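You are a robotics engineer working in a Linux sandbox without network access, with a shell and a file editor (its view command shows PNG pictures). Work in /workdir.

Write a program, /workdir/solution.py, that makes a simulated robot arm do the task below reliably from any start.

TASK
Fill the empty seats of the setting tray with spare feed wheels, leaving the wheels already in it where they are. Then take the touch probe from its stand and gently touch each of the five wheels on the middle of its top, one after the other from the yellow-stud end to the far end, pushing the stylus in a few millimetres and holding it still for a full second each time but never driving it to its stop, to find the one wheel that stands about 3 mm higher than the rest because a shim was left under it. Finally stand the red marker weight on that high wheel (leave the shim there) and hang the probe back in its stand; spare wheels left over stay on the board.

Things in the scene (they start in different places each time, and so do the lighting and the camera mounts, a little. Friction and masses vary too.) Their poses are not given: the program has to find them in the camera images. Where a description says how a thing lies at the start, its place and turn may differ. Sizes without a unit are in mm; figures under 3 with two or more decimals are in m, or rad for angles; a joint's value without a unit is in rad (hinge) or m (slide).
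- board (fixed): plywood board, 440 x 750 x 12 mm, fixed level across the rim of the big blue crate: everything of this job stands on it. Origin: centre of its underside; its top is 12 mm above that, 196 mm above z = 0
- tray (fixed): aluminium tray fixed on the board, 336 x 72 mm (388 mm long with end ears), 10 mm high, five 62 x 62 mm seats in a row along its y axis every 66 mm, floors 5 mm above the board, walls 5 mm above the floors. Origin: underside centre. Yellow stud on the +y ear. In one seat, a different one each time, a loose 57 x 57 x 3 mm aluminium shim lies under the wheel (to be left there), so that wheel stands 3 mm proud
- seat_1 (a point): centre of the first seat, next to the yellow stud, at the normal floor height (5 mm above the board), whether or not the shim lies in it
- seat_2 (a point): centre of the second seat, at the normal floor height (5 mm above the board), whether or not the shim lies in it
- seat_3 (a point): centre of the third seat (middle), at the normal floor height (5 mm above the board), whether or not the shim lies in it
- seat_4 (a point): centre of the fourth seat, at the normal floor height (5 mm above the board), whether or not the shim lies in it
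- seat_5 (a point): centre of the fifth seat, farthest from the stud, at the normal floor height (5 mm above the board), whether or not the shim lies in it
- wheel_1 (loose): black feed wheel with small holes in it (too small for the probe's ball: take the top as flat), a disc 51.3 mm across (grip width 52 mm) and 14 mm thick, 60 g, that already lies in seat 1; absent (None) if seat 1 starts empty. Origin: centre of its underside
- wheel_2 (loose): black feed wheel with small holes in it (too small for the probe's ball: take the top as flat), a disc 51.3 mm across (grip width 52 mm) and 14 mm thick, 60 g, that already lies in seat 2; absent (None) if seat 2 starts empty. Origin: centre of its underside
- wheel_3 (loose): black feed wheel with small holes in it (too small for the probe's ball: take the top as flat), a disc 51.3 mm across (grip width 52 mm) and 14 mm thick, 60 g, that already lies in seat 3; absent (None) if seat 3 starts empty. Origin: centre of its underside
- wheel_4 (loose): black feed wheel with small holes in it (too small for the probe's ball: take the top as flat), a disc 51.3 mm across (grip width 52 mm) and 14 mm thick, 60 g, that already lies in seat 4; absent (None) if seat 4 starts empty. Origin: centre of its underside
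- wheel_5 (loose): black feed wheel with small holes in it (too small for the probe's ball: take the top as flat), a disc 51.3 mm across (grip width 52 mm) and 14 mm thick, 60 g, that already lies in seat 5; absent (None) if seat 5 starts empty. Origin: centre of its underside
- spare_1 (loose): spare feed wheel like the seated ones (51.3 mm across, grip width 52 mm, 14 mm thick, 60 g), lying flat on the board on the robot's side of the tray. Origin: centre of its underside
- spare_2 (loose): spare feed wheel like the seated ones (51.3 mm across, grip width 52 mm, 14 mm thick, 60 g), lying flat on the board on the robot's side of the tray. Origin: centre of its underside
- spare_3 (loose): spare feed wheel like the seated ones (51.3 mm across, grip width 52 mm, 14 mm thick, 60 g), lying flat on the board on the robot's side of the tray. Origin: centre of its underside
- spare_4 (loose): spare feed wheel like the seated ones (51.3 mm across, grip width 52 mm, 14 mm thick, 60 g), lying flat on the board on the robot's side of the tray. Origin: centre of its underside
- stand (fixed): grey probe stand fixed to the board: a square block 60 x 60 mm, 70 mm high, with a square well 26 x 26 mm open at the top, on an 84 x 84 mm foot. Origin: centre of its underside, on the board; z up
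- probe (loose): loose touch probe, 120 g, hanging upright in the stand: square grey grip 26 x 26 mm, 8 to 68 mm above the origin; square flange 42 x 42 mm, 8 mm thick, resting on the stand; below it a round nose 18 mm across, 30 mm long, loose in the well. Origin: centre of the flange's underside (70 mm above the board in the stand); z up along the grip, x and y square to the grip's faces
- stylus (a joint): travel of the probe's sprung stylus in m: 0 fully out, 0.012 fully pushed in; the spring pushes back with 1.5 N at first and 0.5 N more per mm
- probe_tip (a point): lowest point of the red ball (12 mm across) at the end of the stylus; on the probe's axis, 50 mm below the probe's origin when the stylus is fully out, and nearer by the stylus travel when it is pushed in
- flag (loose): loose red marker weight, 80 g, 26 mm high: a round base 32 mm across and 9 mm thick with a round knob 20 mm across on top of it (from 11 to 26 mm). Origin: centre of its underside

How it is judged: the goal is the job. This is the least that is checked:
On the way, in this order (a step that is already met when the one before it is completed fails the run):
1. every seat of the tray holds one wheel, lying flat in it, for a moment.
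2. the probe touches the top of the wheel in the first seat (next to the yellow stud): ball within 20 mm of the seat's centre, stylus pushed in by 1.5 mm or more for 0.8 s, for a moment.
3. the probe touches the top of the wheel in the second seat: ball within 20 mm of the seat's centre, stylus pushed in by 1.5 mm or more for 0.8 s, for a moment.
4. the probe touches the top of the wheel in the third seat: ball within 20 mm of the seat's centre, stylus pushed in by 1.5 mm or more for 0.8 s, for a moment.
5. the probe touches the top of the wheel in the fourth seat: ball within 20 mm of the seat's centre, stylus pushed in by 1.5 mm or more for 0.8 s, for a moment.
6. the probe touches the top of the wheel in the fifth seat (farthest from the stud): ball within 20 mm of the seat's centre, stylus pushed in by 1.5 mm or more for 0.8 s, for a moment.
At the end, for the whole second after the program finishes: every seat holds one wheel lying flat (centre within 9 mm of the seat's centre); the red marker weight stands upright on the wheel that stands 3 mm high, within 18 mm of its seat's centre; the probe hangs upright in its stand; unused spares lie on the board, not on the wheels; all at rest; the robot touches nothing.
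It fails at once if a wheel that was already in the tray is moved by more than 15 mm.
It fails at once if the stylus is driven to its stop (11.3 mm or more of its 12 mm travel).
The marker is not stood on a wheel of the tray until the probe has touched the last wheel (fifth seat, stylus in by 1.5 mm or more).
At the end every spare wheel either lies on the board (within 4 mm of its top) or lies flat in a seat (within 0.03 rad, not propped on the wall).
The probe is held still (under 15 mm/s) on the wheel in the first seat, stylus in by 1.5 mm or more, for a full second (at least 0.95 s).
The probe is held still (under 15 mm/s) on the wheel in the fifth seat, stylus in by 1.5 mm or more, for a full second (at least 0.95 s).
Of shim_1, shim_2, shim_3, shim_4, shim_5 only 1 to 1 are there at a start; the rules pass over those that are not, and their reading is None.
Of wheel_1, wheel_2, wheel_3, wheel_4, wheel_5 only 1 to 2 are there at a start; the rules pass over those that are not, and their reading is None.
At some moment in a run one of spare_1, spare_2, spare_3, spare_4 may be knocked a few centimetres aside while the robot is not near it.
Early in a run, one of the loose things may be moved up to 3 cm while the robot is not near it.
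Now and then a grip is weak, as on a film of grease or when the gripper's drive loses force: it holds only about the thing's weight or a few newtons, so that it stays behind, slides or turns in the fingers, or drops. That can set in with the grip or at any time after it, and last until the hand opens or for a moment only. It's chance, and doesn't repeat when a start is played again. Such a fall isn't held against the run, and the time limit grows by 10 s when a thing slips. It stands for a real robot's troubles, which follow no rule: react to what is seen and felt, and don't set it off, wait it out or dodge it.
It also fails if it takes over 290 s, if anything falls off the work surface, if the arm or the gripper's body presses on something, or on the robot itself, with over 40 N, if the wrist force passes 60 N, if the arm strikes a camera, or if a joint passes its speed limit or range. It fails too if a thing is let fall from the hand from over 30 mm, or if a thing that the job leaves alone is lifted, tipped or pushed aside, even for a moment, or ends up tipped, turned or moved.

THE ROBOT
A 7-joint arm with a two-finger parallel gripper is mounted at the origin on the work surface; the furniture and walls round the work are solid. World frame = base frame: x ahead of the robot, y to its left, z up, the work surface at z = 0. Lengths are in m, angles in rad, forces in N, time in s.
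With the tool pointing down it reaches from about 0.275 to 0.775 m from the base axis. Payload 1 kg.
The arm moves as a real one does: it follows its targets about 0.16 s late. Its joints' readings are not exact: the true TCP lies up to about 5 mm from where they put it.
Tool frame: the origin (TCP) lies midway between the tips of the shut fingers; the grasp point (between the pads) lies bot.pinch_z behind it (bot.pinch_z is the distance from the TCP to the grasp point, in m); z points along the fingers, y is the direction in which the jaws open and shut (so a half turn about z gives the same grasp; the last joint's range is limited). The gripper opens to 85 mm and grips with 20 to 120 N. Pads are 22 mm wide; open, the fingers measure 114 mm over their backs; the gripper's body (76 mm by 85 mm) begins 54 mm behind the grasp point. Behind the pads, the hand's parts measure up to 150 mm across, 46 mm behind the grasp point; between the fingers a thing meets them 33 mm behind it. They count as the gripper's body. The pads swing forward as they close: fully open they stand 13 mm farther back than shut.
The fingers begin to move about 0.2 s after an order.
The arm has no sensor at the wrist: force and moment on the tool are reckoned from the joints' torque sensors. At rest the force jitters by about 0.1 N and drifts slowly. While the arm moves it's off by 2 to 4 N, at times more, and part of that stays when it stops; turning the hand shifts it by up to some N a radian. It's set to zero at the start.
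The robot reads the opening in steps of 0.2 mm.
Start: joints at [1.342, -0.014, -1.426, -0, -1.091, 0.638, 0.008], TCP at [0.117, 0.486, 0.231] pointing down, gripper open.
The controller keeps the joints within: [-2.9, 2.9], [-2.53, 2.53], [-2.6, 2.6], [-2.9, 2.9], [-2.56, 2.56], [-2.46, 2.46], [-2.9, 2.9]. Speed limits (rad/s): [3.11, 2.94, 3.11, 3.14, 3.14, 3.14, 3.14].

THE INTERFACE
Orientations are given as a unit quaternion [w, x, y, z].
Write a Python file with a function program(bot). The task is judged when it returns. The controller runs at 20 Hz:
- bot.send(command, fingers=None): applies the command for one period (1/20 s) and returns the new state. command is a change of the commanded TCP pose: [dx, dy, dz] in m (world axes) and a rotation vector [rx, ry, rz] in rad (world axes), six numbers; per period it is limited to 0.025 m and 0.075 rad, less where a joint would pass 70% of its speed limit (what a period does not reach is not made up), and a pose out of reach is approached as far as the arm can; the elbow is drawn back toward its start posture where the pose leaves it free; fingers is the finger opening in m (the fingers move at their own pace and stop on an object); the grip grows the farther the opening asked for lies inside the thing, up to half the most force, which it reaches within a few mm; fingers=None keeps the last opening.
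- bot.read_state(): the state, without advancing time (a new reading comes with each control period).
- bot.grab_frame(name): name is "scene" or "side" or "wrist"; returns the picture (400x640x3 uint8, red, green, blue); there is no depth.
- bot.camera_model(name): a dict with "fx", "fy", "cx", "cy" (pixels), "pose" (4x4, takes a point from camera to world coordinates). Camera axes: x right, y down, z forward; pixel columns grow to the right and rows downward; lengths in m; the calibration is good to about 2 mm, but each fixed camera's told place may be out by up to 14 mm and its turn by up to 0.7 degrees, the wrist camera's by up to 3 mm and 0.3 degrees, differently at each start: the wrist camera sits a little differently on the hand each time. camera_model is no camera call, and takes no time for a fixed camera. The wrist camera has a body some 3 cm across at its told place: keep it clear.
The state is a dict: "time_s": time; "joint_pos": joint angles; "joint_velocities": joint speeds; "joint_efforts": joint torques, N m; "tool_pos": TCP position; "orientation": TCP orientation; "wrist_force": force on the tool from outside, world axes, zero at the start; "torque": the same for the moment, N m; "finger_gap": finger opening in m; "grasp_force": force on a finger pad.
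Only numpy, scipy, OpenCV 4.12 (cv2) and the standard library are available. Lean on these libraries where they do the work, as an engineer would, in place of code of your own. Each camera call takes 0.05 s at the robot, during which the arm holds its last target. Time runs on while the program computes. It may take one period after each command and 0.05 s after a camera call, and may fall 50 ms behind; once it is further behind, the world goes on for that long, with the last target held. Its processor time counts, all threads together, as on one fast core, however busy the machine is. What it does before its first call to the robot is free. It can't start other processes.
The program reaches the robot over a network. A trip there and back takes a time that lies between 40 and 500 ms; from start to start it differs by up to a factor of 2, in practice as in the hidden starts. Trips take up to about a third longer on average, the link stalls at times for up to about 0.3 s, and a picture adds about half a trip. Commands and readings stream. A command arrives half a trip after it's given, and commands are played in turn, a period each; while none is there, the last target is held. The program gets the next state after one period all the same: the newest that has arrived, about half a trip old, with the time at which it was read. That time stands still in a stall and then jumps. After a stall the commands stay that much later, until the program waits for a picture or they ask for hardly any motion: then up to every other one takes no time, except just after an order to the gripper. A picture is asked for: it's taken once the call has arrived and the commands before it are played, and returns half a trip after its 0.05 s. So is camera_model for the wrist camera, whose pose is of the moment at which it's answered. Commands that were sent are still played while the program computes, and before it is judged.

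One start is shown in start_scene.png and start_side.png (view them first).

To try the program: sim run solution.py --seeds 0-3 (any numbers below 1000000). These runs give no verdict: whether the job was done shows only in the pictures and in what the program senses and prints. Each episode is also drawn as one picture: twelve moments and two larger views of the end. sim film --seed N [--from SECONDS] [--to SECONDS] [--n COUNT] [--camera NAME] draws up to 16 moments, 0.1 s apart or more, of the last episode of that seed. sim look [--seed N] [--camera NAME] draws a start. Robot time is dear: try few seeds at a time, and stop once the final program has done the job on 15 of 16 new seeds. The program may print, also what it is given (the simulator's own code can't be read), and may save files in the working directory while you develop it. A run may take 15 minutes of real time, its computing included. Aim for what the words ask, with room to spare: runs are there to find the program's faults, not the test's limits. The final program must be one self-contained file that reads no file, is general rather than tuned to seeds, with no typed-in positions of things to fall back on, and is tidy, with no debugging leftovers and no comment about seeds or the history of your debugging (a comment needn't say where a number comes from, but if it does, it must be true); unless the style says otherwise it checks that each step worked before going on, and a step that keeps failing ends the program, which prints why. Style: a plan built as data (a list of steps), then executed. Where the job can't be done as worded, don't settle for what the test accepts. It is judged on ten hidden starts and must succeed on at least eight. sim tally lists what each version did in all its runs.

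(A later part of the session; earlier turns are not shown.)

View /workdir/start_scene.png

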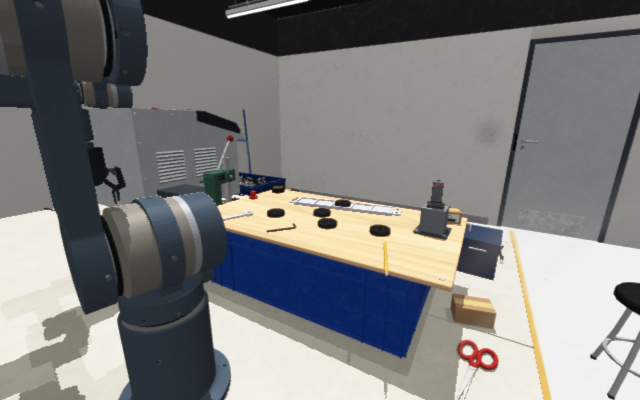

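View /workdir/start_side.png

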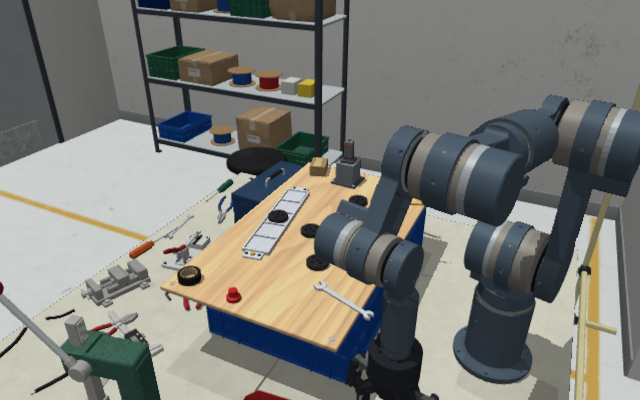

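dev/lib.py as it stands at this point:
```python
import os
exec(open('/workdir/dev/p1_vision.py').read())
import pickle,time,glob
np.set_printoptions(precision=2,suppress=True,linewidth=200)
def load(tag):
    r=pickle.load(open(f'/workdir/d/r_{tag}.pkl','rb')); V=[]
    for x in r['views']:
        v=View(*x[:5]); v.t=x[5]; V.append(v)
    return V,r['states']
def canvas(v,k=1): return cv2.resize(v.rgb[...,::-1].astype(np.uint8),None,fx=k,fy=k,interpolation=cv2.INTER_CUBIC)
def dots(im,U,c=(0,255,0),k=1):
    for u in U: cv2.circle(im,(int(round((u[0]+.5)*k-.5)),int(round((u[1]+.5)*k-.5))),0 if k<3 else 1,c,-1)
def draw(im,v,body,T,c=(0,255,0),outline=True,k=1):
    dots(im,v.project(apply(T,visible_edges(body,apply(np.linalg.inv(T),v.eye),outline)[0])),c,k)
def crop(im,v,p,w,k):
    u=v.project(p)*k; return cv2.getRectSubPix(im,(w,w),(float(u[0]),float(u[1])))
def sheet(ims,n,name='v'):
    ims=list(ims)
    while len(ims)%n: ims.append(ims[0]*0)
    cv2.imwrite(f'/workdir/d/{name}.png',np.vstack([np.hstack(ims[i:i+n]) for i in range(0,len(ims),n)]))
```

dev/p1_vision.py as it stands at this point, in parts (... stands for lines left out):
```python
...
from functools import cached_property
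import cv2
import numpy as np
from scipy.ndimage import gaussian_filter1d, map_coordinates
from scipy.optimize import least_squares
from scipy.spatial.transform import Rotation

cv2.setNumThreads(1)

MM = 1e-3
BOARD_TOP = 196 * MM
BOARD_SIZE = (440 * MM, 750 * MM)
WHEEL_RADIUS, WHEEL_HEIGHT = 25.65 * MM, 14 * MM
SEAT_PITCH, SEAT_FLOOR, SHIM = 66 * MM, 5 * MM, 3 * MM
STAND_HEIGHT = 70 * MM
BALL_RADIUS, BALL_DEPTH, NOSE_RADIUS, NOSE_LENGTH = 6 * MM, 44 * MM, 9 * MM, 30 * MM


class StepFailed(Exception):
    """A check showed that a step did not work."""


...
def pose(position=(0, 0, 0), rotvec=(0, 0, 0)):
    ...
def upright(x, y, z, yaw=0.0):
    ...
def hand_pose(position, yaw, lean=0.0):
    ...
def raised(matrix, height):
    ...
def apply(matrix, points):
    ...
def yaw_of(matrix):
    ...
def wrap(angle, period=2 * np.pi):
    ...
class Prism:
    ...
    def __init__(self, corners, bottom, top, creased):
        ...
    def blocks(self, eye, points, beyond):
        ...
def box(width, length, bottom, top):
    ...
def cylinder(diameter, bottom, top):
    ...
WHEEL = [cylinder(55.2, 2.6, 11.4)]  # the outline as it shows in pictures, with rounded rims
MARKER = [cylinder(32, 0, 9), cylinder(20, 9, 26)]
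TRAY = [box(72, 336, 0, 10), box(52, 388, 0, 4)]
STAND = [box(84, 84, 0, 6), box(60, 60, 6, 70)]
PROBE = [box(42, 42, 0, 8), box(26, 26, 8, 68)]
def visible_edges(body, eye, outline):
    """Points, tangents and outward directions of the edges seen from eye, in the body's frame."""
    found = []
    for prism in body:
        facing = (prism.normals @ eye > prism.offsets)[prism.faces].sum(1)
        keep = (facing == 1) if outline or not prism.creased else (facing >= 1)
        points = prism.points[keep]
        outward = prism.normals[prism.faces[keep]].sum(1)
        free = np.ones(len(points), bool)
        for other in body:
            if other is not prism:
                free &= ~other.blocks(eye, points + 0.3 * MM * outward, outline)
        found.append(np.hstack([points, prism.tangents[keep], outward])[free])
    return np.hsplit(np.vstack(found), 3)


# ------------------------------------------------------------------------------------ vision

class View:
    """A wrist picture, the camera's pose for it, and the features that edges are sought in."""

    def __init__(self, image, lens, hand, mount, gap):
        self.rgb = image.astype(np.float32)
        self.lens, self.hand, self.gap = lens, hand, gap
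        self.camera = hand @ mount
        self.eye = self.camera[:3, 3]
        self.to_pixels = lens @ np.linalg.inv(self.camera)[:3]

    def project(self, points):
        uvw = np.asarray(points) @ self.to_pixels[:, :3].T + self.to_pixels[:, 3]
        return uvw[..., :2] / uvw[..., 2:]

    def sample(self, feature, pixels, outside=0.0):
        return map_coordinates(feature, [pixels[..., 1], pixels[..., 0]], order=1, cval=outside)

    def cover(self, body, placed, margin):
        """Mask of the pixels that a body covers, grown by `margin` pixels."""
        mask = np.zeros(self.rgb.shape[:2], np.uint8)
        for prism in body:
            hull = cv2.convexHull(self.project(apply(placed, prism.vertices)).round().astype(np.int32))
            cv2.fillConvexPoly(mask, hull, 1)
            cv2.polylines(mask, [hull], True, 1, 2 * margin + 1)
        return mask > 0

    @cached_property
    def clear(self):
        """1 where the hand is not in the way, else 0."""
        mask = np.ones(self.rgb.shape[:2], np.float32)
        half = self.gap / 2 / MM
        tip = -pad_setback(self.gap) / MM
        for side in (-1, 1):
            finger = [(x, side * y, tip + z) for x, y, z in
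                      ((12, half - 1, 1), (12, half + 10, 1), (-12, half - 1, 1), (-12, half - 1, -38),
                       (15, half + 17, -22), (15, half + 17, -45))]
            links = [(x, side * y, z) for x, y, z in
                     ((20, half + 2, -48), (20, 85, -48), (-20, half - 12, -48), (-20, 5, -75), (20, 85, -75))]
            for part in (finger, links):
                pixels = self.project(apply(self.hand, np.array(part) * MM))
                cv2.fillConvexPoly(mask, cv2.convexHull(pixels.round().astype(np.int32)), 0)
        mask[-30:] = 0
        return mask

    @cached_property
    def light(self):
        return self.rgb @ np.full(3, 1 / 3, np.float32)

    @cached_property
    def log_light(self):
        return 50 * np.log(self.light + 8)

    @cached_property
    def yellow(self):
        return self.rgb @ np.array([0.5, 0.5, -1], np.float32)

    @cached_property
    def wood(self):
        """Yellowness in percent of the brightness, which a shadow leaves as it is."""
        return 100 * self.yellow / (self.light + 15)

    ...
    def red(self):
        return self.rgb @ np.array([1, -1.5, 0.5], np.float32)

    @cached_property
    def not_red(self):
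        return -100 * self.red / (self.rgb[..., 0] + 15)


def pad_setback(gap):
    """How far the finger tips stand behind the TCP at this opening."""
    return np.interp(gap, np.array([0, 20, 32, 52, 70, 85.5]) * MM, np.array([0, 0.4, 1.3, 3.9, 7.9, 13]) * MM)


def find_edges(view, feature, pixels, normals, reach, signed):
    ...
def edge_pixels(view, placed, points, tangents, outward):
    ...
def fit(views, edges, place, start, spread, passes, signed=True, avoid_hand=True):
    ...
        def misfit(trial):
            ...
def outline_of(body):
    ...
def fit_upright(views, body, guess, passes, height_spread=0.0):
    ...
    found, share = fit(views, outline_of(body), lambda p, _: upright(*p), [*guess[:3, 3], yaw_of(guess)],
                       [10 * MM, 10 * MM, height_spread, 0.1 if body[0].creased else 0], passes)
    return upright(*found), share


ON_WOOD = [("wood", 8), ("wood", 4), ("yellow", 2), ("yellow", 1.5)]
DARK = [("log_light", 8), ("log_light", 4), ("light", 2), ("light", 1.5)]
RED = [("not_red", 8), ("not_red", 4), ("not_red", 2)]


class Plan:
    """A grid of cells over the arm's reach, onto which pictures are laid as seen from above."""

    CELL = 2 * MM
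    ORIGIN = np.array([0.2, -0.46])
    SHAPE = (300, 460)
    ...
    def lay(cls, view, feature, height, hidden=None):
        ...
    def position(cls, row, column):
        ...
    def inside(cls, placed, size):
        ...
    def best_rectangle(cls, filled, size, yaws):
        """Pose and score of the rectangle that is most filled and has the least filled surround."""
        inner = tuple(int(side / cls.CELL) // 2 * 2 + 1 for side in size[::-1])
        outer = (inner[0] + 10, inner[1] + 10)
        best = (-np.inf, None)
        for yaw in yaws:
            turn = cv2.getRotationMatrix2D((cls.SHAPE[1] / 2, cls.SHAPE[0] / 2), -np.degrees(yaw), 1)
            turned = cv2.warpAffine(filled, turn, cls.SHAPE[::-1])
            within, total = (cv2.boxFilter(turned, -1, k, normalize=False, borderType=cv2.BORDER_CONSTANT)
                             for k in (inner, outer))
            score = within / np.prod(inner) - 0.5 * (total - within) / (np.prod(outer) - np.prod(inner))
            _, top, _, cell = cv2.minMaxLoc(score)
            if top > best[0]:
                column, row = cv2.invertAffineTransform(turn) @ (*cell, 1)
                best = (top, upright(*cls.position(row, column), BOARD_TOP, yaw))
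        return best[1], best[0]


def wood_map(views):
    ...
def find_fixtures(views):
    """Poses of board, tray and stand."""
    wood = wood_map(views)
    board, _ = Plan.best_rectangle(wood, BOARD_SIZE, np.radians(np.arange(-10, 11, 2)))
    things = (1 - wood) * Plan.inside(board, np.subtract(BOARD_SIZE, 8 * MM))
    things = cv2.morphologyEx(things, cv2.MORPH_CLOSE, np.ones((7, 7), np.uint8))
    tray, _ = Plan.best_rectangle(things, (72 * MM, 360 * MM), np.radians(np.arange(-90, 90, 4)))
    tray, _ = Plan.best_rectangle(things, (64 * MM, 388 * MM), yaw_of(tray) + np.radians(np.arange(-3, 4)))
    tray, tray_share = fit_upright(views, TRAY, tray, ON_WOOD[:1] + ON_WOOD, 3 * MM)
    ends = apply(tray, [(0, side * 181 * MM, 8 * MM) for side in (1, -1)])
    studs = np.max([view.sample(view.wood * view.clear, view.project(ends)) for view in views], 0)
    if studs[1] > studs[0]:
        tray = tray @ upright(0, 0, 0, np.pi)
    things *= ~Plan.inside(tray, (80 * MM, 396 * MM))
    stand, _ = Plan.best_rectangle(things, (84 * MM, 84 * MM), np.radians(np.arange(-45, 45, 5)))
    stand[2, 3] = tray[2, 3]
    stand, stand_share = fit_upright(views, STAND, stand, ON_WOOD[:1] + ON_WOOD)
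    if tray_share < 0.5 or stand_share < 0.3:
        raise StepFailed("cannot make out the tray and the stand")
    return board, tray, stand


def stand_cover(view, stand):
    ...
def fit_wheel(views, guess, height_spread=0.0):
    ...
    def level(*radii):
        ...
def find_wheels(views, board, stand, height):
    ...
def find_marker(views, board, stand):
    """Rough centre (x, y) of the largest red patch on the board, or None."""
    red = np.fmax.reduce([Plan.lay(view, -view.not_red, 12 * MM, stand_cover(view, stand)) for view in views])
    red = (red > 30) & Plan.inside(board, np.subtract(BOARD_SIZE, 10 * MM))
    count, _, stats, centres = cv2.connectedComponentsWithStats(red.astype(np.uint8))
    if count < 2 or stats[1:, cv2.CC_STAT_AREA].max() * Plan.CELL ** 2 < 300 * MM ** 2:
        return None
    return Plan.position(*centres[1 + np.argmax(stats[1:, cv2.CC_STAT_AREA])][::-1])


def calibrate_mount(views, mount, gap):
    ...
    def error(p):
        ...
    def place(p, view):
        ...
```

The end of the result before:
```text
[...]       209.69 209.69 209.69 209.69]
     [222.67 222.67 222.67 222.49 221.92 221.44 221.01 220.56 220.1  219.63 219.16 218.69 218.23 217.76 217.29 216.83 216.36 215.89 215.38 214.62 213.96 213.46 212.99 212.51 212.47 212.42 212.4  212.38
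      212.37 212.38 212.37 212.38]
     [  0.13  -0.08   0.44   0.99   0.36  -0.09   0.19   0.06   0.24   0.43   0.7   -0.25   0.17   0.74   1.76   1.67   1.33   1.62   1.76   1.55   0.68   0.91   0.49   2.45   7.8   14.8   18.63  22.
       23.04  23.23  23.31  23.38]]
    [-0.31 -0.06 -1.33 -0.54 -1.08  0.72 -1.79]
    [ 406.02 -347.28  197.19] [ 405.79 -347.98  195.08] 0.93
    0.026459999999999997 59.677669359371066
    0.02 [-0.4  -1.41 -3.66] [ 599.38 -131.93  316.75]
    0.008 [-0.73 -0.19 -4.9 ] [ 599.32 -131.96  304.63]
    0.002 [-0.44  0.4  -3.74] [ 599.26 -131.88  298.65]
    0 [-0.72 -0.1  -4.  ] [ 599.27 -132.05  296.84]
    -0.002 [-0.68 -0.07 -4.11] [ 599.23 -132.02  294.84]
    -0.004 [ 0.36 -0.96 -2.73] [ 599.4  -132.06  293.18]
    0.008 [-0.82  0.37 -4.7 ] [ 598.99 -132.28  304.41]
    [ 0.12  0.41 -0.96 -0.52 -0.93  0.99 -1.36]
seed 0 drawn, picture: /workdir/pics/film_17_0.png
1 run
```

```bash
cd /workdir; python3 - <<'E'
exec(open('dev/lib.py').read())
V,S=load(3659);print(len(V))
sheet([canvas(v) for v in V[7:]],3)
E
```

View /workdir/d/v.png

View /workdir/pics/film_17_0.png

```text
21
```

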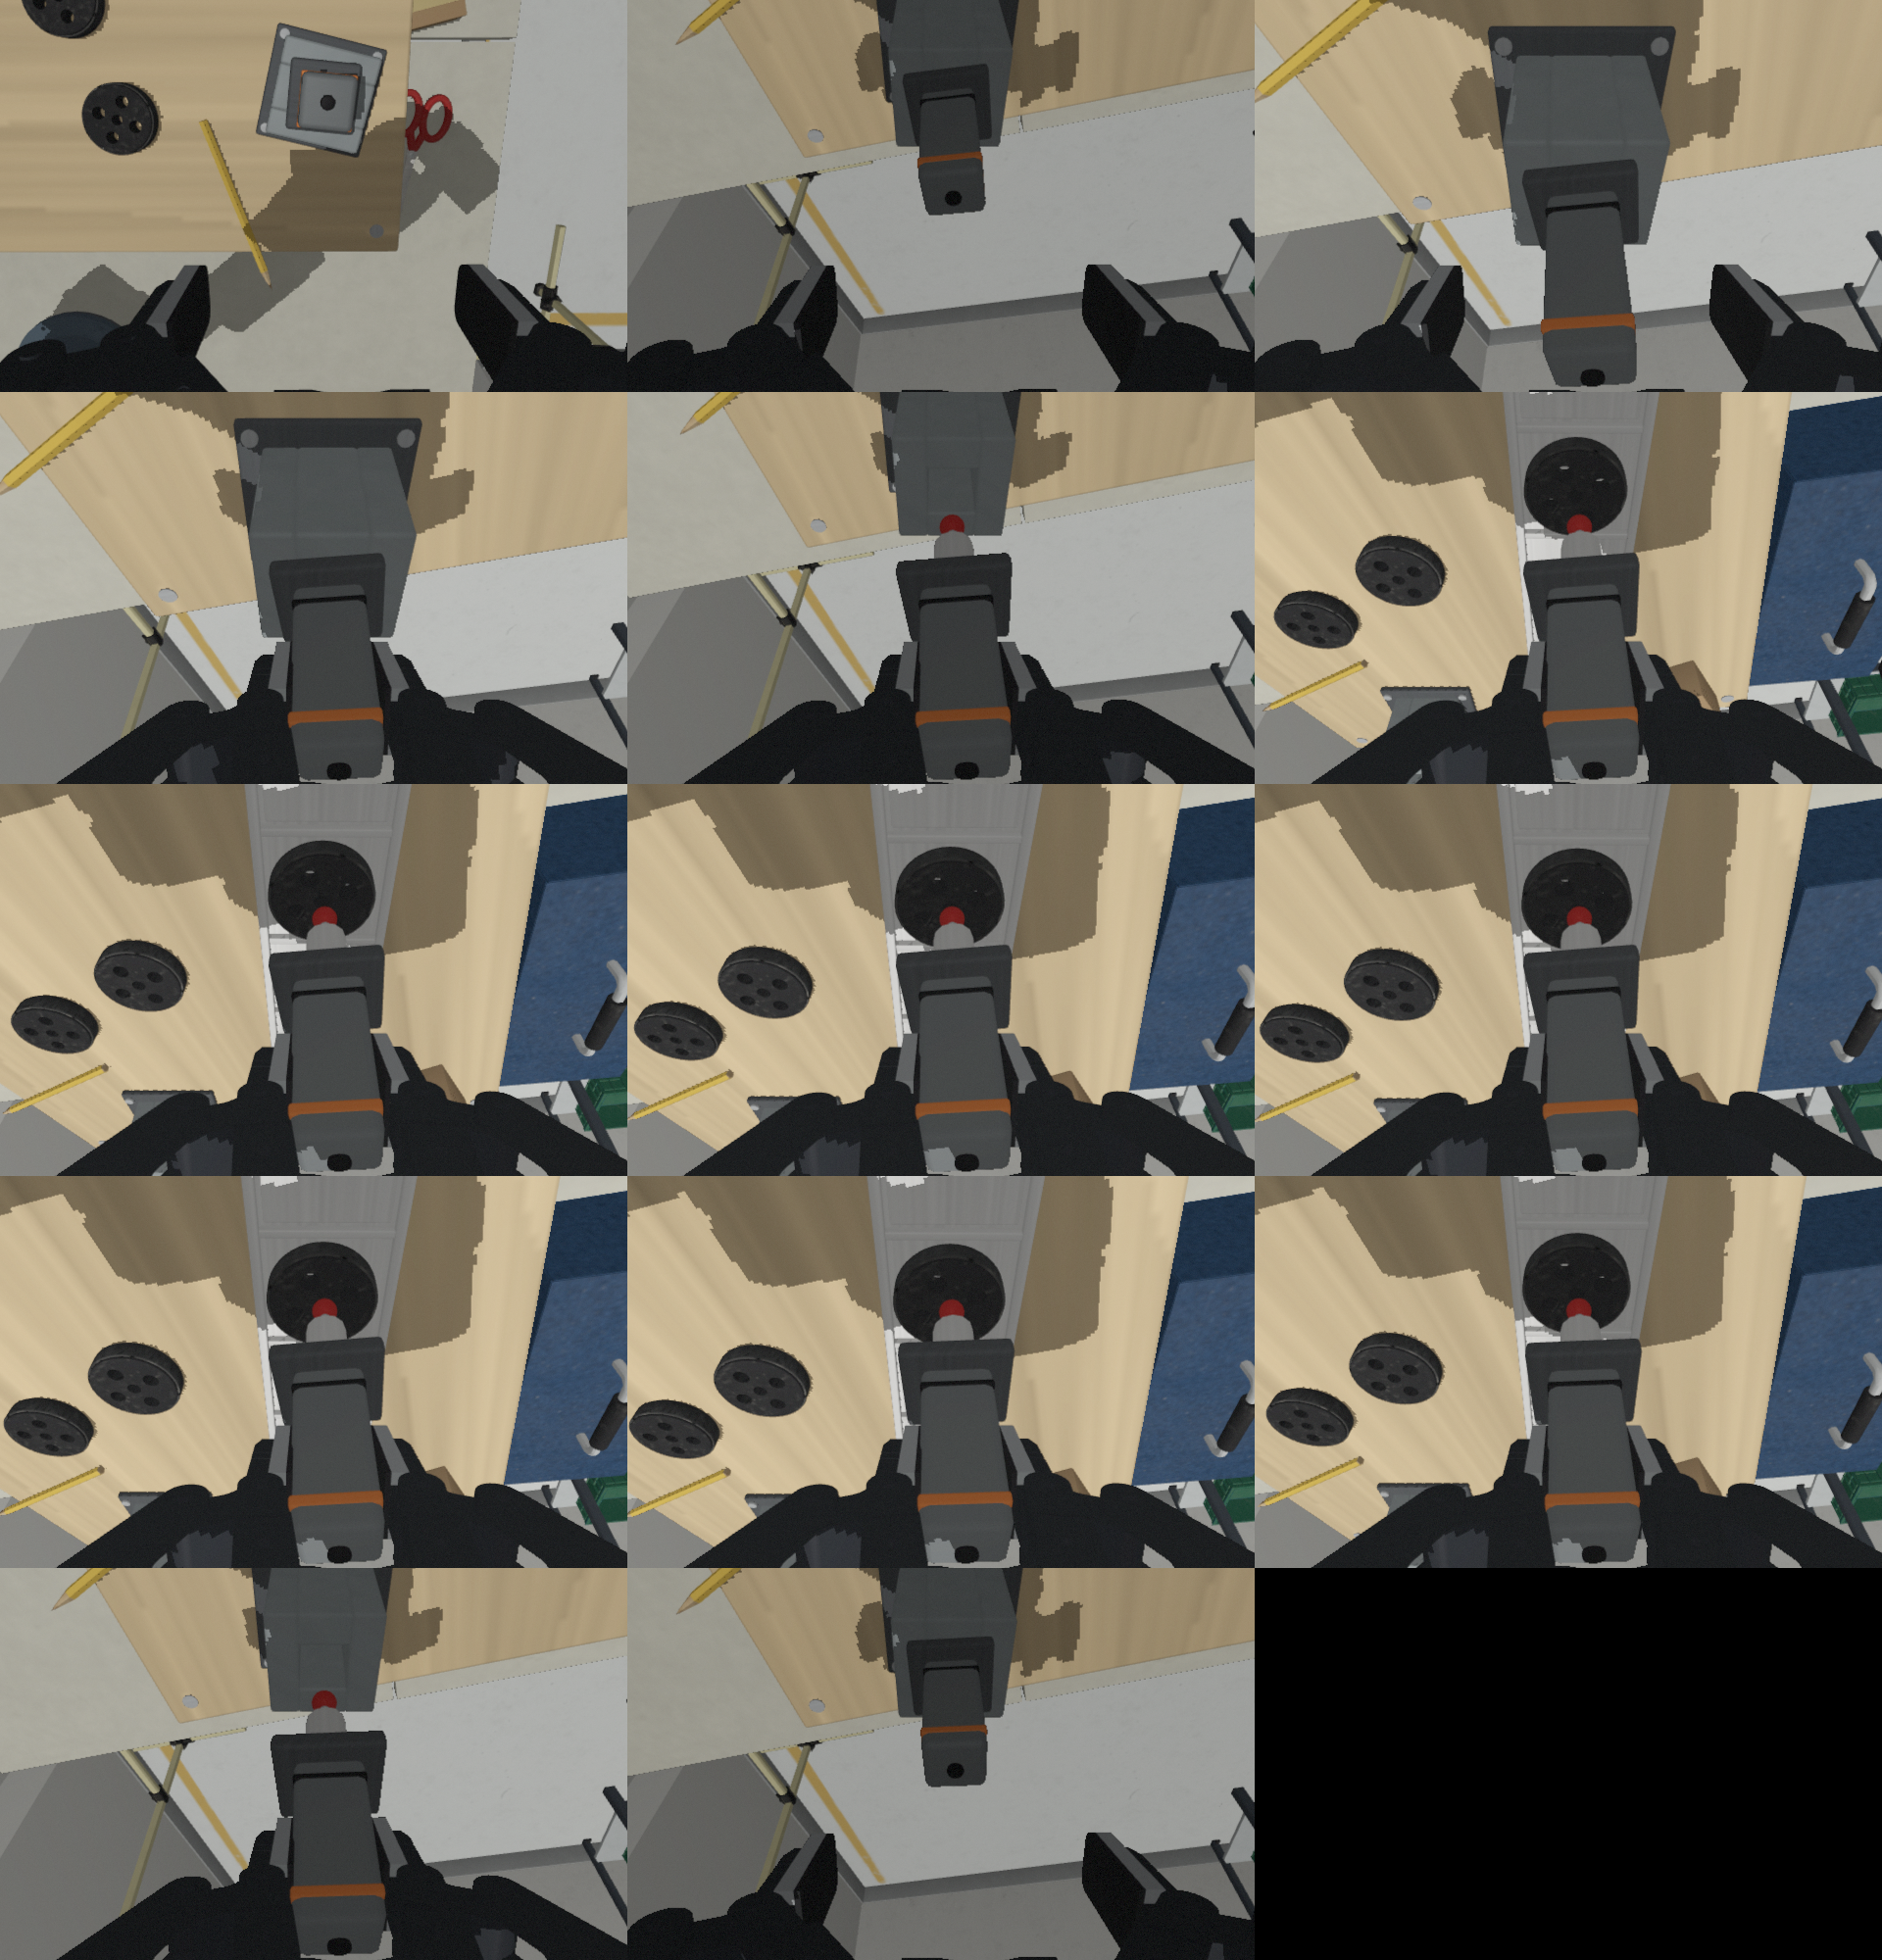

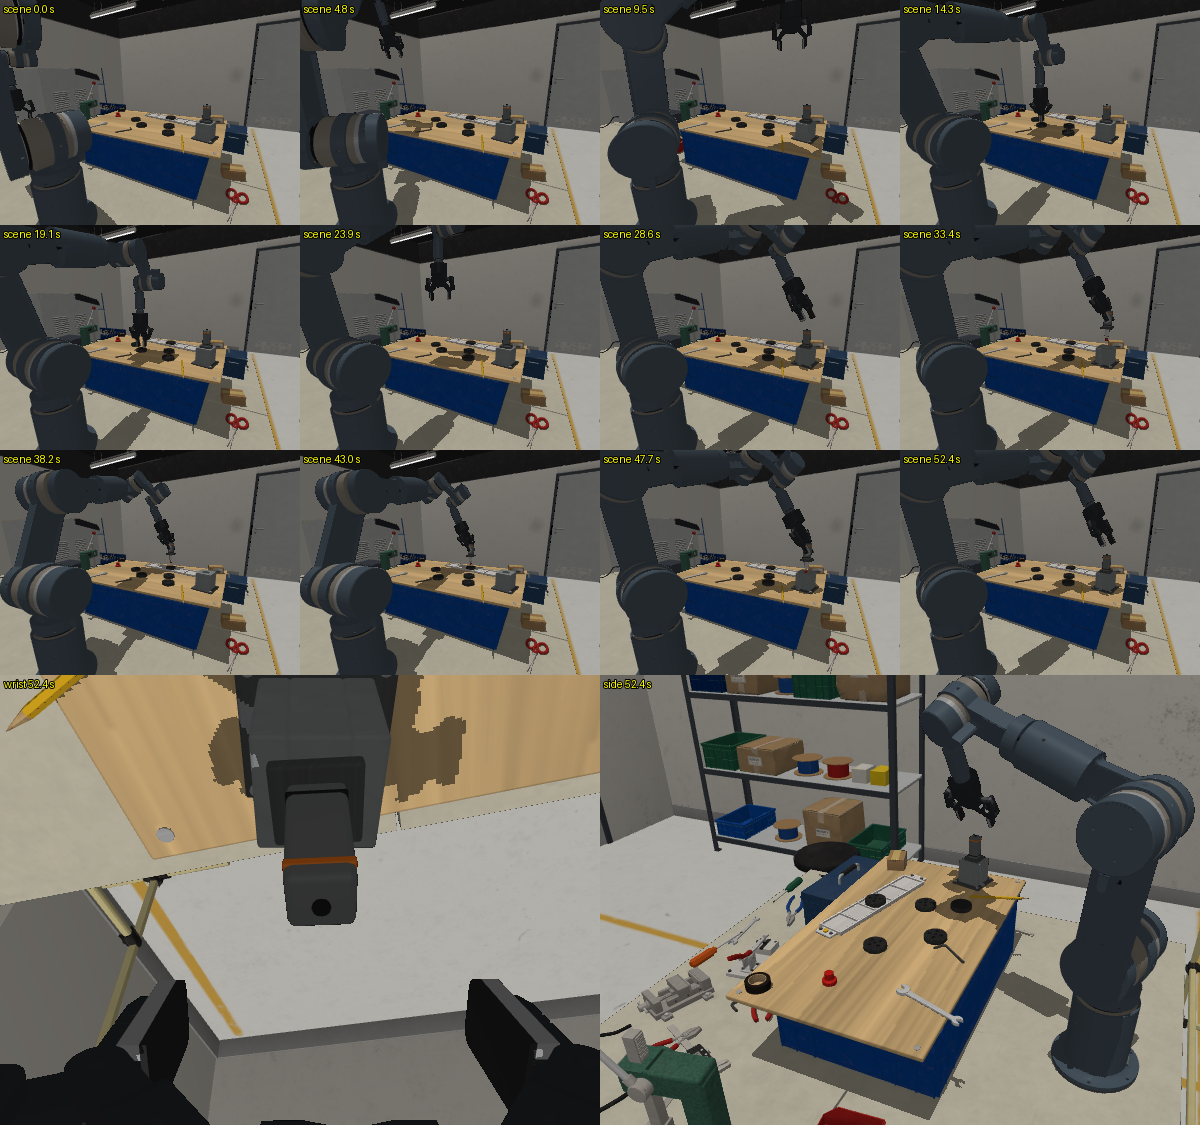

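```bash
cd /workdir; python3 - <<'E'
exec(open('dev/lib.py').read())
V,S=load(3659)
st=upright(0.406,-0.3475,0.1965,np.radians(-12))
st,sh=fit_upright(V[7:10],STAND,st,ON_WOOD,3*MM);print(st[:3,3]*1e3,np.degrees(yaw_of(st)),sh)
for v in V[7:10]:
    s,sh=fit_upright([v],STAND,st,ON_WOOD,3*MM);print(s[:3,3]*1e3,sh)
e=lambda eye:visible_edges(PROBE,eye,False)
p,sh=fit(V[7:10],e,lambda p,_:upright(*p),[*st[:2,3],st[2,3]+.07,yaw_of(st)+.1],[.01,.01,.003,.1],[('light',6),('light',4),('light',2)],signed=False)
P=upright(*p);print(p*1e3,sh)
ims=[]
for v in (V[7],V[9]):
    im=cv2.convertScaleAbs(canvas(v,3),alpha=1.6);draw(im,v,STAND,st,outline=False,k=3);draw(im,v,PROBE,P,(0,0,255),False,k=3);ims.append(im[:,660:1320])
im=cv2.convertScaleAbs(canvas(V[13],3),alpha=1.6)[:,660:1320]
im[:330,:330]=cv2.resize(cv2.convertScaleAbs(canvas(V[13]),alpha=1.6)[110:165,300:355],(330,330),interpolation=cv2.INTER_CUBIC)
im[:330,330:]=cv2.resize(cv2.convertScaleAbs(canvas(V[17]),alpha=1.6)[110:165,300:355],(330,330),interpolation=cv2.INTER_CUBIC)
sheet(ims+[im],3)
E
```

View /workdir/d/v.png

```text
[ 406.39 -348.4   196.82] -13.922346206181711 0.6398809523809523
[ 406.09 -348.07  195.22] 1.0
[ 405.67 -347.31  195.85] 0.8023255813953488
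[ 406.52 -348.86  196.06] 0.8970588235294118
[ 405.98 -347.82  268.43 -104.42] 0.5057142857142857
```

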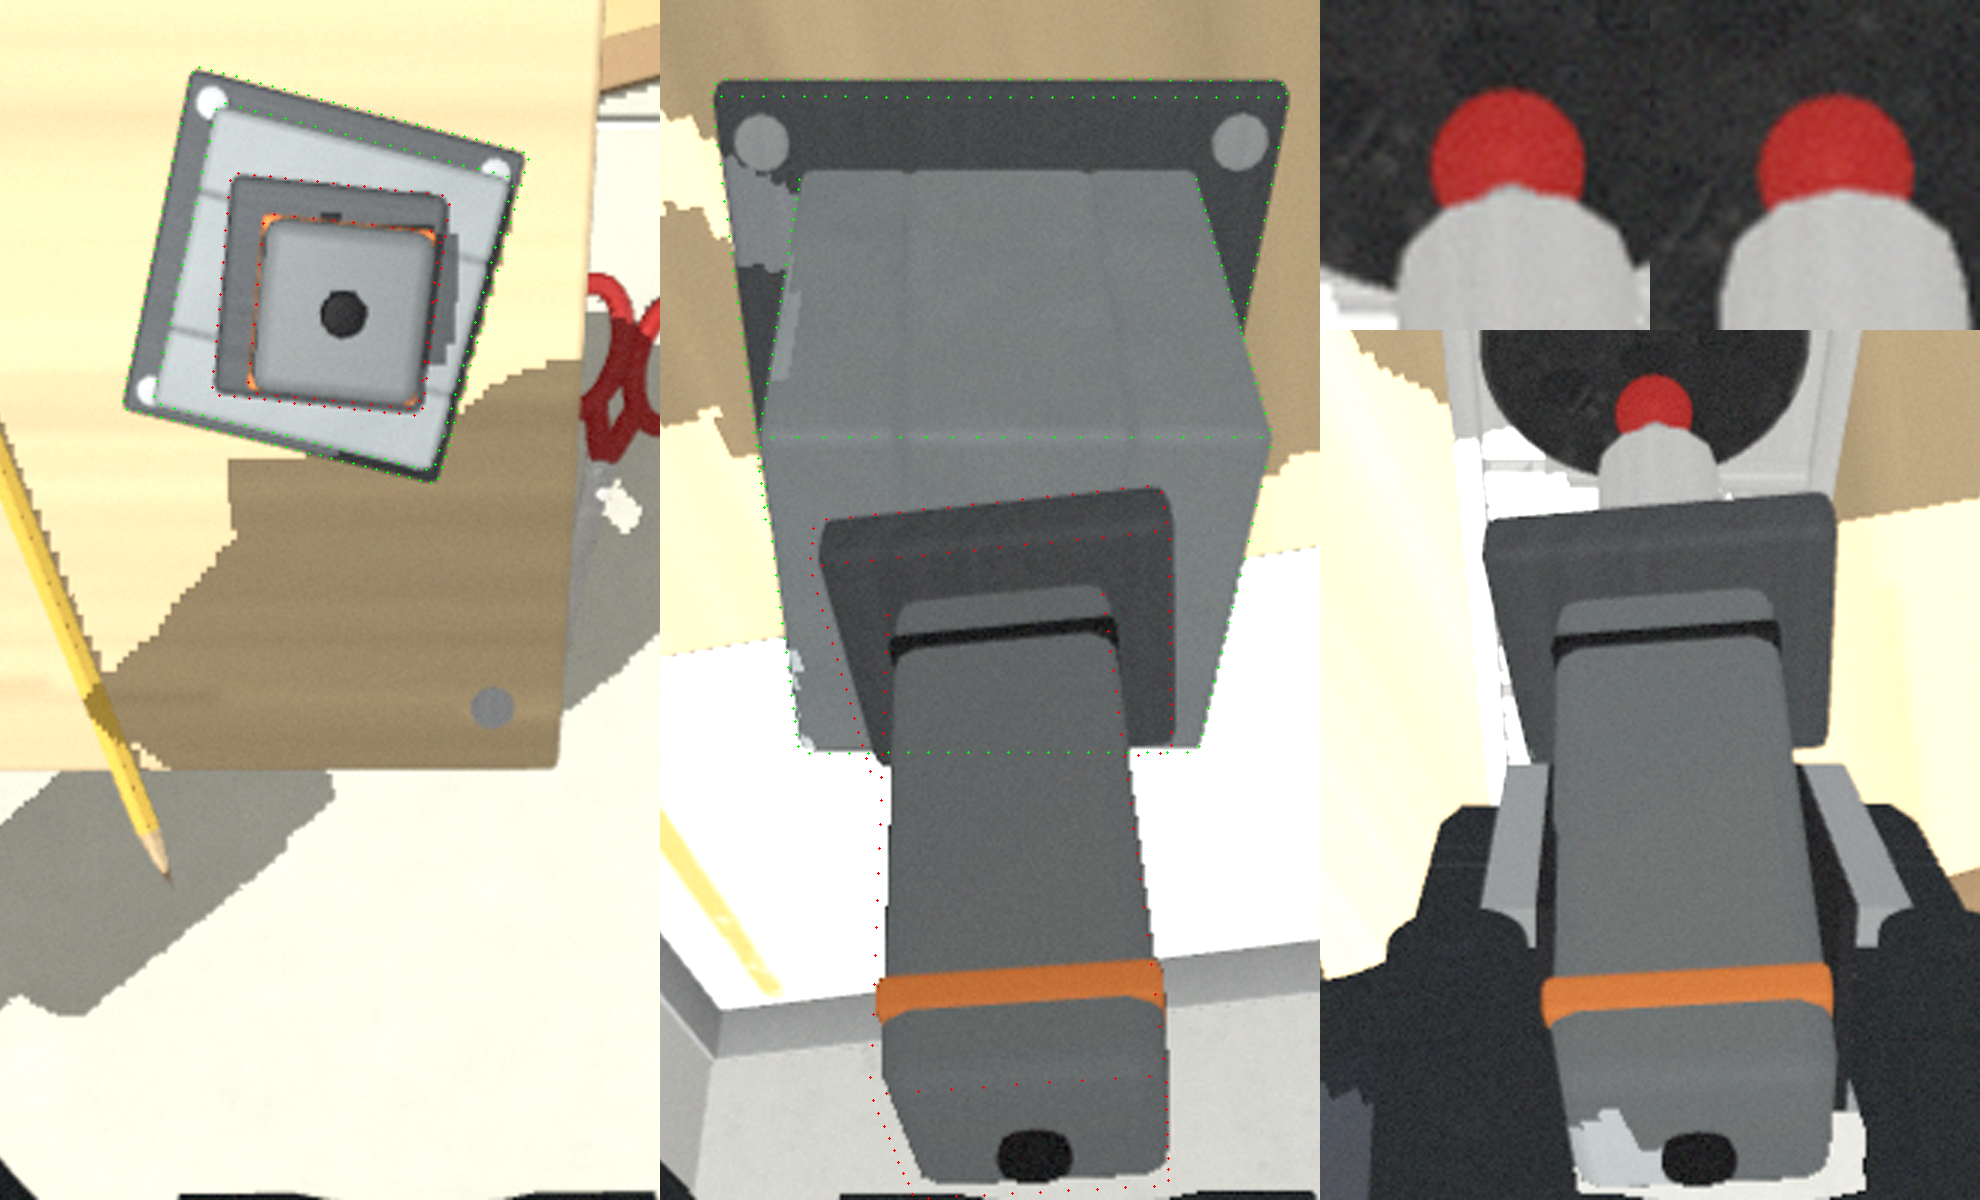

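```bash
cd /workdir; python3 - <<'E'
exec(open('dev/lib.py').read())
V,S=load(3659)
# probe in the stand: pose from flange/ black dot
P=upright(0.4061,-0.3479,0.2667,-0.104)
def unproj(v,T,uv,axis,val):
    e=apply(np.linalg.inv(T),v.eye); d=np.linalg.inv(T)[:3,:3]@v.camera[:3,:3]@np.linalg.inv(v.lens)@[*uv,1]
    return (e+d*(val-e[axis])/d[axis])*1e3
P=P@upright(0,0,0,np.pi/2)
for i in (8,9):
    v=V[i]; m=(v.red>22)
    n,lab,st,c=cv2.connectedComponentsWithStats(m.astype(np.uint8)); k=1+np.argmax(st[1:,4]); print(st[k],c[k],v.red[int(c[k][1]),int(c[k][0])])
    for xf in (0.0135,):
        px=np.array([c[k]]*4); nn=np.array([(0,-1),(0,1),(-1,0),(1,0.)]); px=px+nn*np.array([4,4,st[k][2]/2,st[k][2]/2])[:,None]
        o,s=find_edges(v,-v.red,px,nn,5,True); px=px+o[:,None]*nn
        print([unproj(v,P,u,0,xf) for u in px])
# in hand
v=V[10];Pg=P.copy()
H=np.linalg.inv(v.hand)@Pg
for i in (11,13,14,15,16,17,18):
    v=V[i];T=v.hand@H
    b=v.project(apply(T,[(0,0,-0.044)]))[0]
    ang=np.radians(np.arange(-80,81,10));nn=np.c_[np.sin(ang),-np.cos(ang)]
    m=(v.red>45);m[200:]=0;ys,xs=np.nonzero(m);c=np.array([xs.mean(),ys.min()+12.5]);px=c+12.5*nn
    o,s=find_edges(v,-v.red,px,nn,3,True); px=px+o[:,None]*nn
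    r=least_squares(lambda p:np.linalg.norm(px-p[:2],axis=1)-p[2],[*c,12]).x
    q=np.array([[r[0]+d,r[1]+5] for d in (-8,-5,0,5,8)]);o,s=find_edges(v,-v.red,q,np.array([[0,1.]]*5),4,True)
    print(i,b,r,unproj(v,T,r[:2],0,0),6*422.6/np.linalg.norm(apply(T,(0,0,-.044))-v.eye)/1e3,[unproj(v,T,(a,b+c),2,-0.03) for (a,b),c in zip(q,o)])
E
```

```text
[296 155  66  16 362] [328.01 160.57] 32.0
[array([13.5 ,  0.57, 57.67]), array([13.5 ,  0.66, 61.11]), array([13.5 , 13.34, 57.78]), array([ 13.5 , -12.59,  61.97])]
[ 292  320   96   21 1117] [339.73 328.3 ] 35.0
[array([13.5, -0.8, 58.8]), array([13.5 , -0.63, 62.27]), array([13.5 , 12.88, 59.71]), array([ 13.5 , -13.7 ,  61.69])]
11 [331.6  136.78] [330.91 137.31  12.6 ] [  0.     0.34 -43.65] 12.555897425147487 [array([  7.47,   3.5 , -30.  ]), array([  7.85,   2.13, -30.  ]), array([  8.84,  -0.17, -30.  ]), array([  7.58,  -2.23, -30.  ]), array([  7.23,  -3.51, -30.  ])]
13 [331.6  136.78] [330.87 137.33  12.85] [  0.     0.36 -43.64] 12.555897425147485 [array([  7.54,   3.51, -30.  ]), array([  7.83,   2.15, -30.  ]), array([  8.82,  -0.15, -30.  ]), array([  7.67,  -2.22, -30.  ]), array([  7.38,  -3.51, -30.  ])]
14 [331.6  136.78] [330.86 137.34  12.87] [  0.     0.37 -43.63] 12.555897425147483 [array([  7.58,   3.51, -30.  ]), array([  7.8 ,   2.16, -30.  ]), array([  8.83,  -0.15, -30.  ]), array([  7.65,  -2.21, -30.  ]), array([  7.33,  -3.5 , -30.  ])]
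15 [331.6  136.78] [330.86 137.3   12.86] [  0.     0.36 -43.66] 12.555897425147485 [array([  7.54,   3.51, -30.  ]), array([  7.83,   2.16, -30.  ]), array([  8.87,  -0.15, -30.  ]), array([  7.65,  -2.21, -30.  ]), array([  7.33,  -3.5 , -30.  ])]
16 [331.6  136.78] [330.83 137.42  12.9 ] [  0.     0.38 -43.58] 12.555897425147483 [array([  7.55,   3.52, -30.  ]), array([  7.81,   2.17, -30.  ]), array([  8.82,  -0.14, -30.  ]), array([  7.7 ,  -2.21, -30.  ]), array([  7.35,  -3.49, -30.  ])]
17 [331.6  136.78] [330.49 138.23  12.8 ] [  0.     0.56 -42.98] 12.55589742514748 [array([  7.83,   3.64, -30.  ]), array([  7.98,   2.3 , -30.  ]), array([  8.35,   0.06, -30.  ]), array([  7.84,  -2.07, -30.  ]), array([  7.39,  -3.34, -30.  ])]
18 [331.6  136.78] [330.36 137.12  12.81] [  0.     0.6  -43.85] 12.555897425147485 [array([  7.72,   3.71, -30.  ]), array([  7.88,   2.37, -30.  ]), array([  8.89,   0.07, -30.  ]), array([  7.82,  -2.01, -30.  ]), array([  7.33,  -3.28, -30.  ])]
```

```bash
cd /workdir; python3 - <<'E'
s=open('dev/p1_vision.py').read()
a=s.index('    @cached_property\n    def red(');b=s.index('def pad_setback')
s=s[:a]+'''    @cached_property
    def pale(self):
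        """The opposite of redness."""
        return self.rgb @ np.array([-1, 1.5, -0.5], np.float32)

    @cached_property
    def not_red(self):
        """Below zero on red and orange things, zero on wood and on everything grey."""
        return np.minimum(cv2.blur(self.pale + 0.1 * self.rgb[..., 0], (3, 3)) + 5, 0)


'''+s[b:]
s=s.replace('RED = [("not_red", 8), ("not_red", 4), ("not_red", 2)]','RED = [("not_red", 8), ("not_red", 4), ("pale", 2), ("pale", 1.5)]')
s=s.replace("red = (red > 30) &","red = (red > 15) &")
s=s.replace('''    board, _ = Plan.best_rectangle(wood''','''    board = Plan.best_rectangle(wood''').replace("tray, _ = Plan","tray = Plan").replace("stand, _ = Plan","stand = Plan").replace("return best[1], best[0]","return best[1]").replace("Pose and score of the rectangle","Pose of the rectangle")
s=s.replace("BALL_RADIUS, BALL_DEPTH, NOSE_RADIUS, NOSE_LENGTH = 6 * MM, 44 * MM, 9 * MM, 30 * MM","BALL_RADIUS, TIP_DEPTH = 6 * MM, 50 * MM")
s=s.replace("WHEEL_RADIUS, WHEEL_HEIGHT = 25.65 * MM, 14 * MM","WHEEL_WIDTH, WHEEL_HEIGHT = 52 * MM, 14 * MM\nGRIP_WIDTH, KNOB_WIDTH = 26 * MM, 20 * MM")
s=s.replace("SEAT_PITCH, SEAT_FLOOR, SHIM = 66 * MM, 5 * MM, 3 * MM","SEATS, SEAT_PITCH, SEAT_FLOOR, WALL_TOP, SHIM = 5, 66 * MM, 5 * MM, 10 * MM, 3 * MM")
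s+='''

def band_edges(_=None):
    """Edges of the orange band on the +x face of the probe's grip."""
    rows = [(13.4, y, z, 0, 1, 0, 0, 0, out) for y in np.linspace(-9, 9, 10) for z, out in ((58.3, -1), (61.8, 1))]
    rows += [(12.5, side * 13.3, z, 0, 0, 1, 0, side, 0) for side in (-1, 1) for z in np.linspace(59.3, 61, 5)]
    return np.hsplit(np.array(rows) * np.repeat([MM, 1, 1], 3), 3)


def nose_edges():
    """The rim of the probe's nose where it hides part of the ball from the +x side."""
    angles = np.radians([-27, -23, -19, -15, 15, 19, 23, 27])
    radial = np.c_[np.cos(angles), np.sin(angles), 0 * angles]
    return [8.15 * MM * radial - (0, 0, 30 * MM), np.cross((0, 0, 1), radial), -radial]


def ball_edges(eye):
    """The lower arc of the ball's outline with the stylus fully out."""
    centre = np.array([0, 0, BALL_RADIUS - TIP_DEPTH])
    sight = (centre - eye) / np.linalg.norm(centre - eye)
    across = np.cross(sight, (0, 0, 1))
    across /= np.linalg.norm(across)
    angles = np.radians(np.linspace(-50, 50, 21))[:, None]
    outward = np.cos(angles) * np.cross(sight, across) + np.sin(angles) * across
    return [centre + BALL_RADIUS * outward, np.cross(sight, outward), outward]


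def joined(*edge_sets):
    return [np.vstack(parts) for parts in zip(*edge_sets)]


def fit_hanging_probe(view, guess):
    """Pose of the probe hanging upright near `guess`, from its band; None if it is not there."""
    found, share = fit([view], band_edges, lambda p, _: guess @ upright(*p), np.zeros(4),
                       [5 * MM, 5 * MM, 0, 0.2], [("not_red", 14)] + RED)
    return guess @ upright(*found) if share > 0.6 else None


def fit_held_probe(view, guess, pivot):
    """Pose in the hand of the probe with its stylus out; it may have slid, or turned about `pivot`."""
    marks = np.array([(0, 0, -46), (3, 0, -47), (13.4, -8, 60), (13.4, 8, 60)]) * MM
    arms = apply(guess, marks) - pivot
    turns = np.radians(np.arange(-35, 35.1, 1))
    shifts = np.array([(x, 0, z) for x in range(-20, 21, 2) for z in range(-24, 31, 2)]) * MM
    turned = np.array([Rotation.from_rotvec((0, turn, 0)).apply(arms) for turn in turns])
    redness = view.sample(-view.not_red, view.project(apply(view.hand, turned[:, None] + shifts[:, None] + pivot)))
    score = np.minimum(redness, 8).sum(2) - 30 * np.linalg.norm(shifts, axis=1) - 2 * np.abs(turns)[:, None]
    turn, shift = np.unravel_index(np.argmax(score), score.shape)
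    guess = pose(pivot + shifts[shift], (0, turns[turn], 0)) @ pose(-pivot) @ guess
    found, share = fit([view], lambda eye: joined(band_edges(), nose_edges(), ball_edges(eye)),
                       lambda p, v: v.hand @ guess @ pose(p[:3], p[3:]), np.zeros(6),
                       [5 * MM, 2 * MM, 5 * MM, 0.02, 0.1, 0.1], RED, avoid_hand=False)
    return guess @ pose(found[:3], found[3:]) if share > 0.7 else None


def body_marks(view, probe):
    """Offsets in pixels of the band's and the nose's edges from where the probe's pose puts them."""
    offsets = []
    for edges in (band_edges(), nose_edges()):
        pixels, normals = edge_pixels(view, view.hand @ probe, *edges)
        offset, strength = find_edges(view, view.pale, pixels, normals, 4, True)
        offsets.append(np.median(np.where(strength > 2, offset * np.sign(normals[:, 1]), 99)[:20]))
    return np.array(offsets)


def stylus_travel(view, probe):
    """How far the ball stands back from its outermost place, or None if it is not in sight."""
    (travel,), share = fit([view], ball_edges, lambda p, v: v.hand @ probe @ pose((0, 0, p[0])), [3 * MM],
                           [10 * MM], RED, avoid_hand=False)
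    return travel if share > 0.5 else None
'''
open('dev/p1_vision.py','w').write(s)
E
sed -i 's/Plan.best_rectangle/Plan.best_rectangle/' dev/t1.py; python3 dev/t1.py | cut -c1-150
python3 - <<'E'
exec(open('dev/lib.py').read())
V,S=load(3659)
g=upright(0.4061,-0.3479,0.2667,np.radians(76))
for i in (8,9,20):
    p=fit_hanging_probe(V[i],g);print(p[:3,3]*1e3,np.degrees(yaw_of(p)))
H=np.linalg.inv(V[10].hand)@g
t=time.process_time()
for i in (11,12,13,14,18,19):
    h=fit_held_probe(V[i],H@pose((0.002,0,0.006),(0,.1,0)),np.array([0,0,-.0187])); d=np.linalg.inv(H)@h
    print(d[:3,3]*1e3,np.degrees(Rotation.from_matrix(d[:3,:3]).as_rotvec()))
    if i==12: h0=h
print(time.process_time()-t)
for i in range(11,20): 
    tr=stylus_travel(V[i],h0);print(body_marks(V[i],h0),tr*1e3,apply(V[i].hand@h0,(0,0,tr-.05))*1e3)
# missing wheel
def tool(s):
    q=s['orientation'];T=np.eye(4);T[:3,:3]=Rotation.from_quat([*q[1:],q[0]]).as_matrix();T[:3,3]=s['tool_pos'];return T
o=pickle.load(open(f'd/e3_2793.pkl','rb')); cm=o[2][2]
M=np.linalg.inv(tool(o[2][3]))@cm['pose']
mk=lambda M:[View(x[1],V[0].lens,tool(x[3]),M,x[3]['finger_gap']) for x in o]
U=mk(calibrate_mount(mk(M),M,.0855));b,tr,st=find_fixtures(U)
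_f=fit_upright
def fit_upright(*a):
    r=_f(*a);print(a[2][:2,3],r[0][:2,3],r[1]);return r
print([w[:2,3] for w in find_wheels(U,b,st,.197)])
E
```

```text
3659 [ 1.23 -1.08  0.27] board [494. -38.] tray [ 601.9  -125.37  196.78] -13.9 stand [ 406.   -347.65] 5 [0.54 0.21] [0.04 0.23 0.3 ]
4146 [ 0.78  1.82 -0.16] board [494. -40.] tray [599.34  53.13 196.57] 12.8 stand [ 493.45 -322.4 ] 5 [0.39 0.29] [0.05 0.3  0.19]
1438 [ 1.77 -0.82 -0.9 ] board [494. -40.] tray [617.   -52.55 197.8 ] -11.7 stand [560.3  196.42] 5 [ 0.57 -0.38] [0.03 0.23 0.19]
4223 [-0.6  -0.32  0.74] board [492. -40.] tray [600.2    4.78 196.07] 2.3 stand [ 398.5  -352.09] 6 [0.54 0.25] [0.03 0.26 0.21]
2793 [-0.95 -0.22 -2.95] board [492. -40.] tray [579.96   2.83 197.31] -12.1 stand [ 459.04 -331.93] 5 [0.44 0.24] [0.03 0.21 0.22]
700 [-2.56 -1.09 -1.79] board [490. -40.] tray [646.4    9.67 197.  ] -6.1 stand [ 428.94 -349.88] 6 [0.58 0.27] [0.03 0.23 0.25]
4094 [-0.28 -1.16  1.58] board [492. -40.] tray [639.49 -83.44 196.82] -3.6 stand [ 539.79 -343.12] 5 [0.48 0.29] [0.04 0.29 0.23]
3817 [-0.34  0.6   0.2 ] board [492. -40.] tray [618.2  -19.87 197.45] -7.8 stand [531.92 224.66] 6 [ 0.43 -0.33] [0.03 0.24 0.22]
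2616 [0.28 0.64 0.13] board [492. -40.] tray [611.06 -93.8  194.75] 8.2 stand [489.05 266.09] 5 [ 0.51 -0.35] [0.05 0.25 0.18]
3629 [-0.33 -1.52  0.14] board [492. -40.] tray [624.95 -97.1  196.71] 7.9 stand [ 415.68 -345.55] 5 [0.5  0.28] [0.03 0.22 0.18]
[-0.1  -0.32 -0.27] [1.16 1.   1.23]
[ 405.54 -347.3   266.7 ] 84.03006660479097
[ 405.99 -348.77  266.7 ] 83.32949259743431
[ 405.45 -347.93  266.7 ] 79.69988241158097
[2.74 0.27 2.94] [0.38 1.41 5.55]
[3.5  0.28 3.54] [0.42 1.7  5.47]
[1.28 0.27 1.54] [0.26 0.6  5.86]
[1.25 0.27 1.5 ] [0.27 0.58 5.94]
[1.26 0.41 1.44] [0.39 0.55 3.05]
[1.26 0.44 1.53] [0.33 0.62 2.62]
0.254510137
[0.07 0.19] 0.17921356277503328 [ 405.81 -345.54  294.94]
[0.05 0.13] -0.0290938189778751 [ 601.61 -120.77  241.18]
[0.01 0.13] -0.038068594101778666 [ 601.53 -120.8   229.05]
[0.02 0.12] -0.06382621087362272 [ 601.47 -120.73  223.04]
[0.01 0.12] -0.09954173770266618 [ 601.51 -120.88  221.2 ]
[0.01 0.14] -0.05226389180104868 [ 601.47 -120.84  219.24]
[-0.02 -0.06] 0.6985840569445276 [ 601.71 -120.88  218.34]
[-0.17  0.02] -0.23086529085529364 [ 601.17 -121.11  228.63]
[ 0.07 -0.  ] -0.0241216357006707 [ 406.1  -345.45  294.91]
[ 0.46 -0.05] [ 0.46 -0.05] 1.0
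[0.52 0.18] [0.52 0.19] 1.0
[0.58 0.  ] [0.58 0.  ] 0.9629629629629629
[0.61 0.13] [0.61 0.13] 0.9444444444444444
[0.42 0.05] [0.43 0.05] 0.2777777777777778
[0.42 0.05] [0.42 0.05] 0.2894736842105263
[ 0.39 -0.17] [ 0.39 -0.17] 1.0
[0.67 0.29] [0.67 0.29] 0.8333333333333334
[0.67 0.29] [0.67 0.29] 0.8148148148148148
[array([ 0.46, -0.05]), array([0.52, 0.19]), array([0.58, 0.  ]), array([0.61, 0.13]), array([ 0.39, -0.17])]
```

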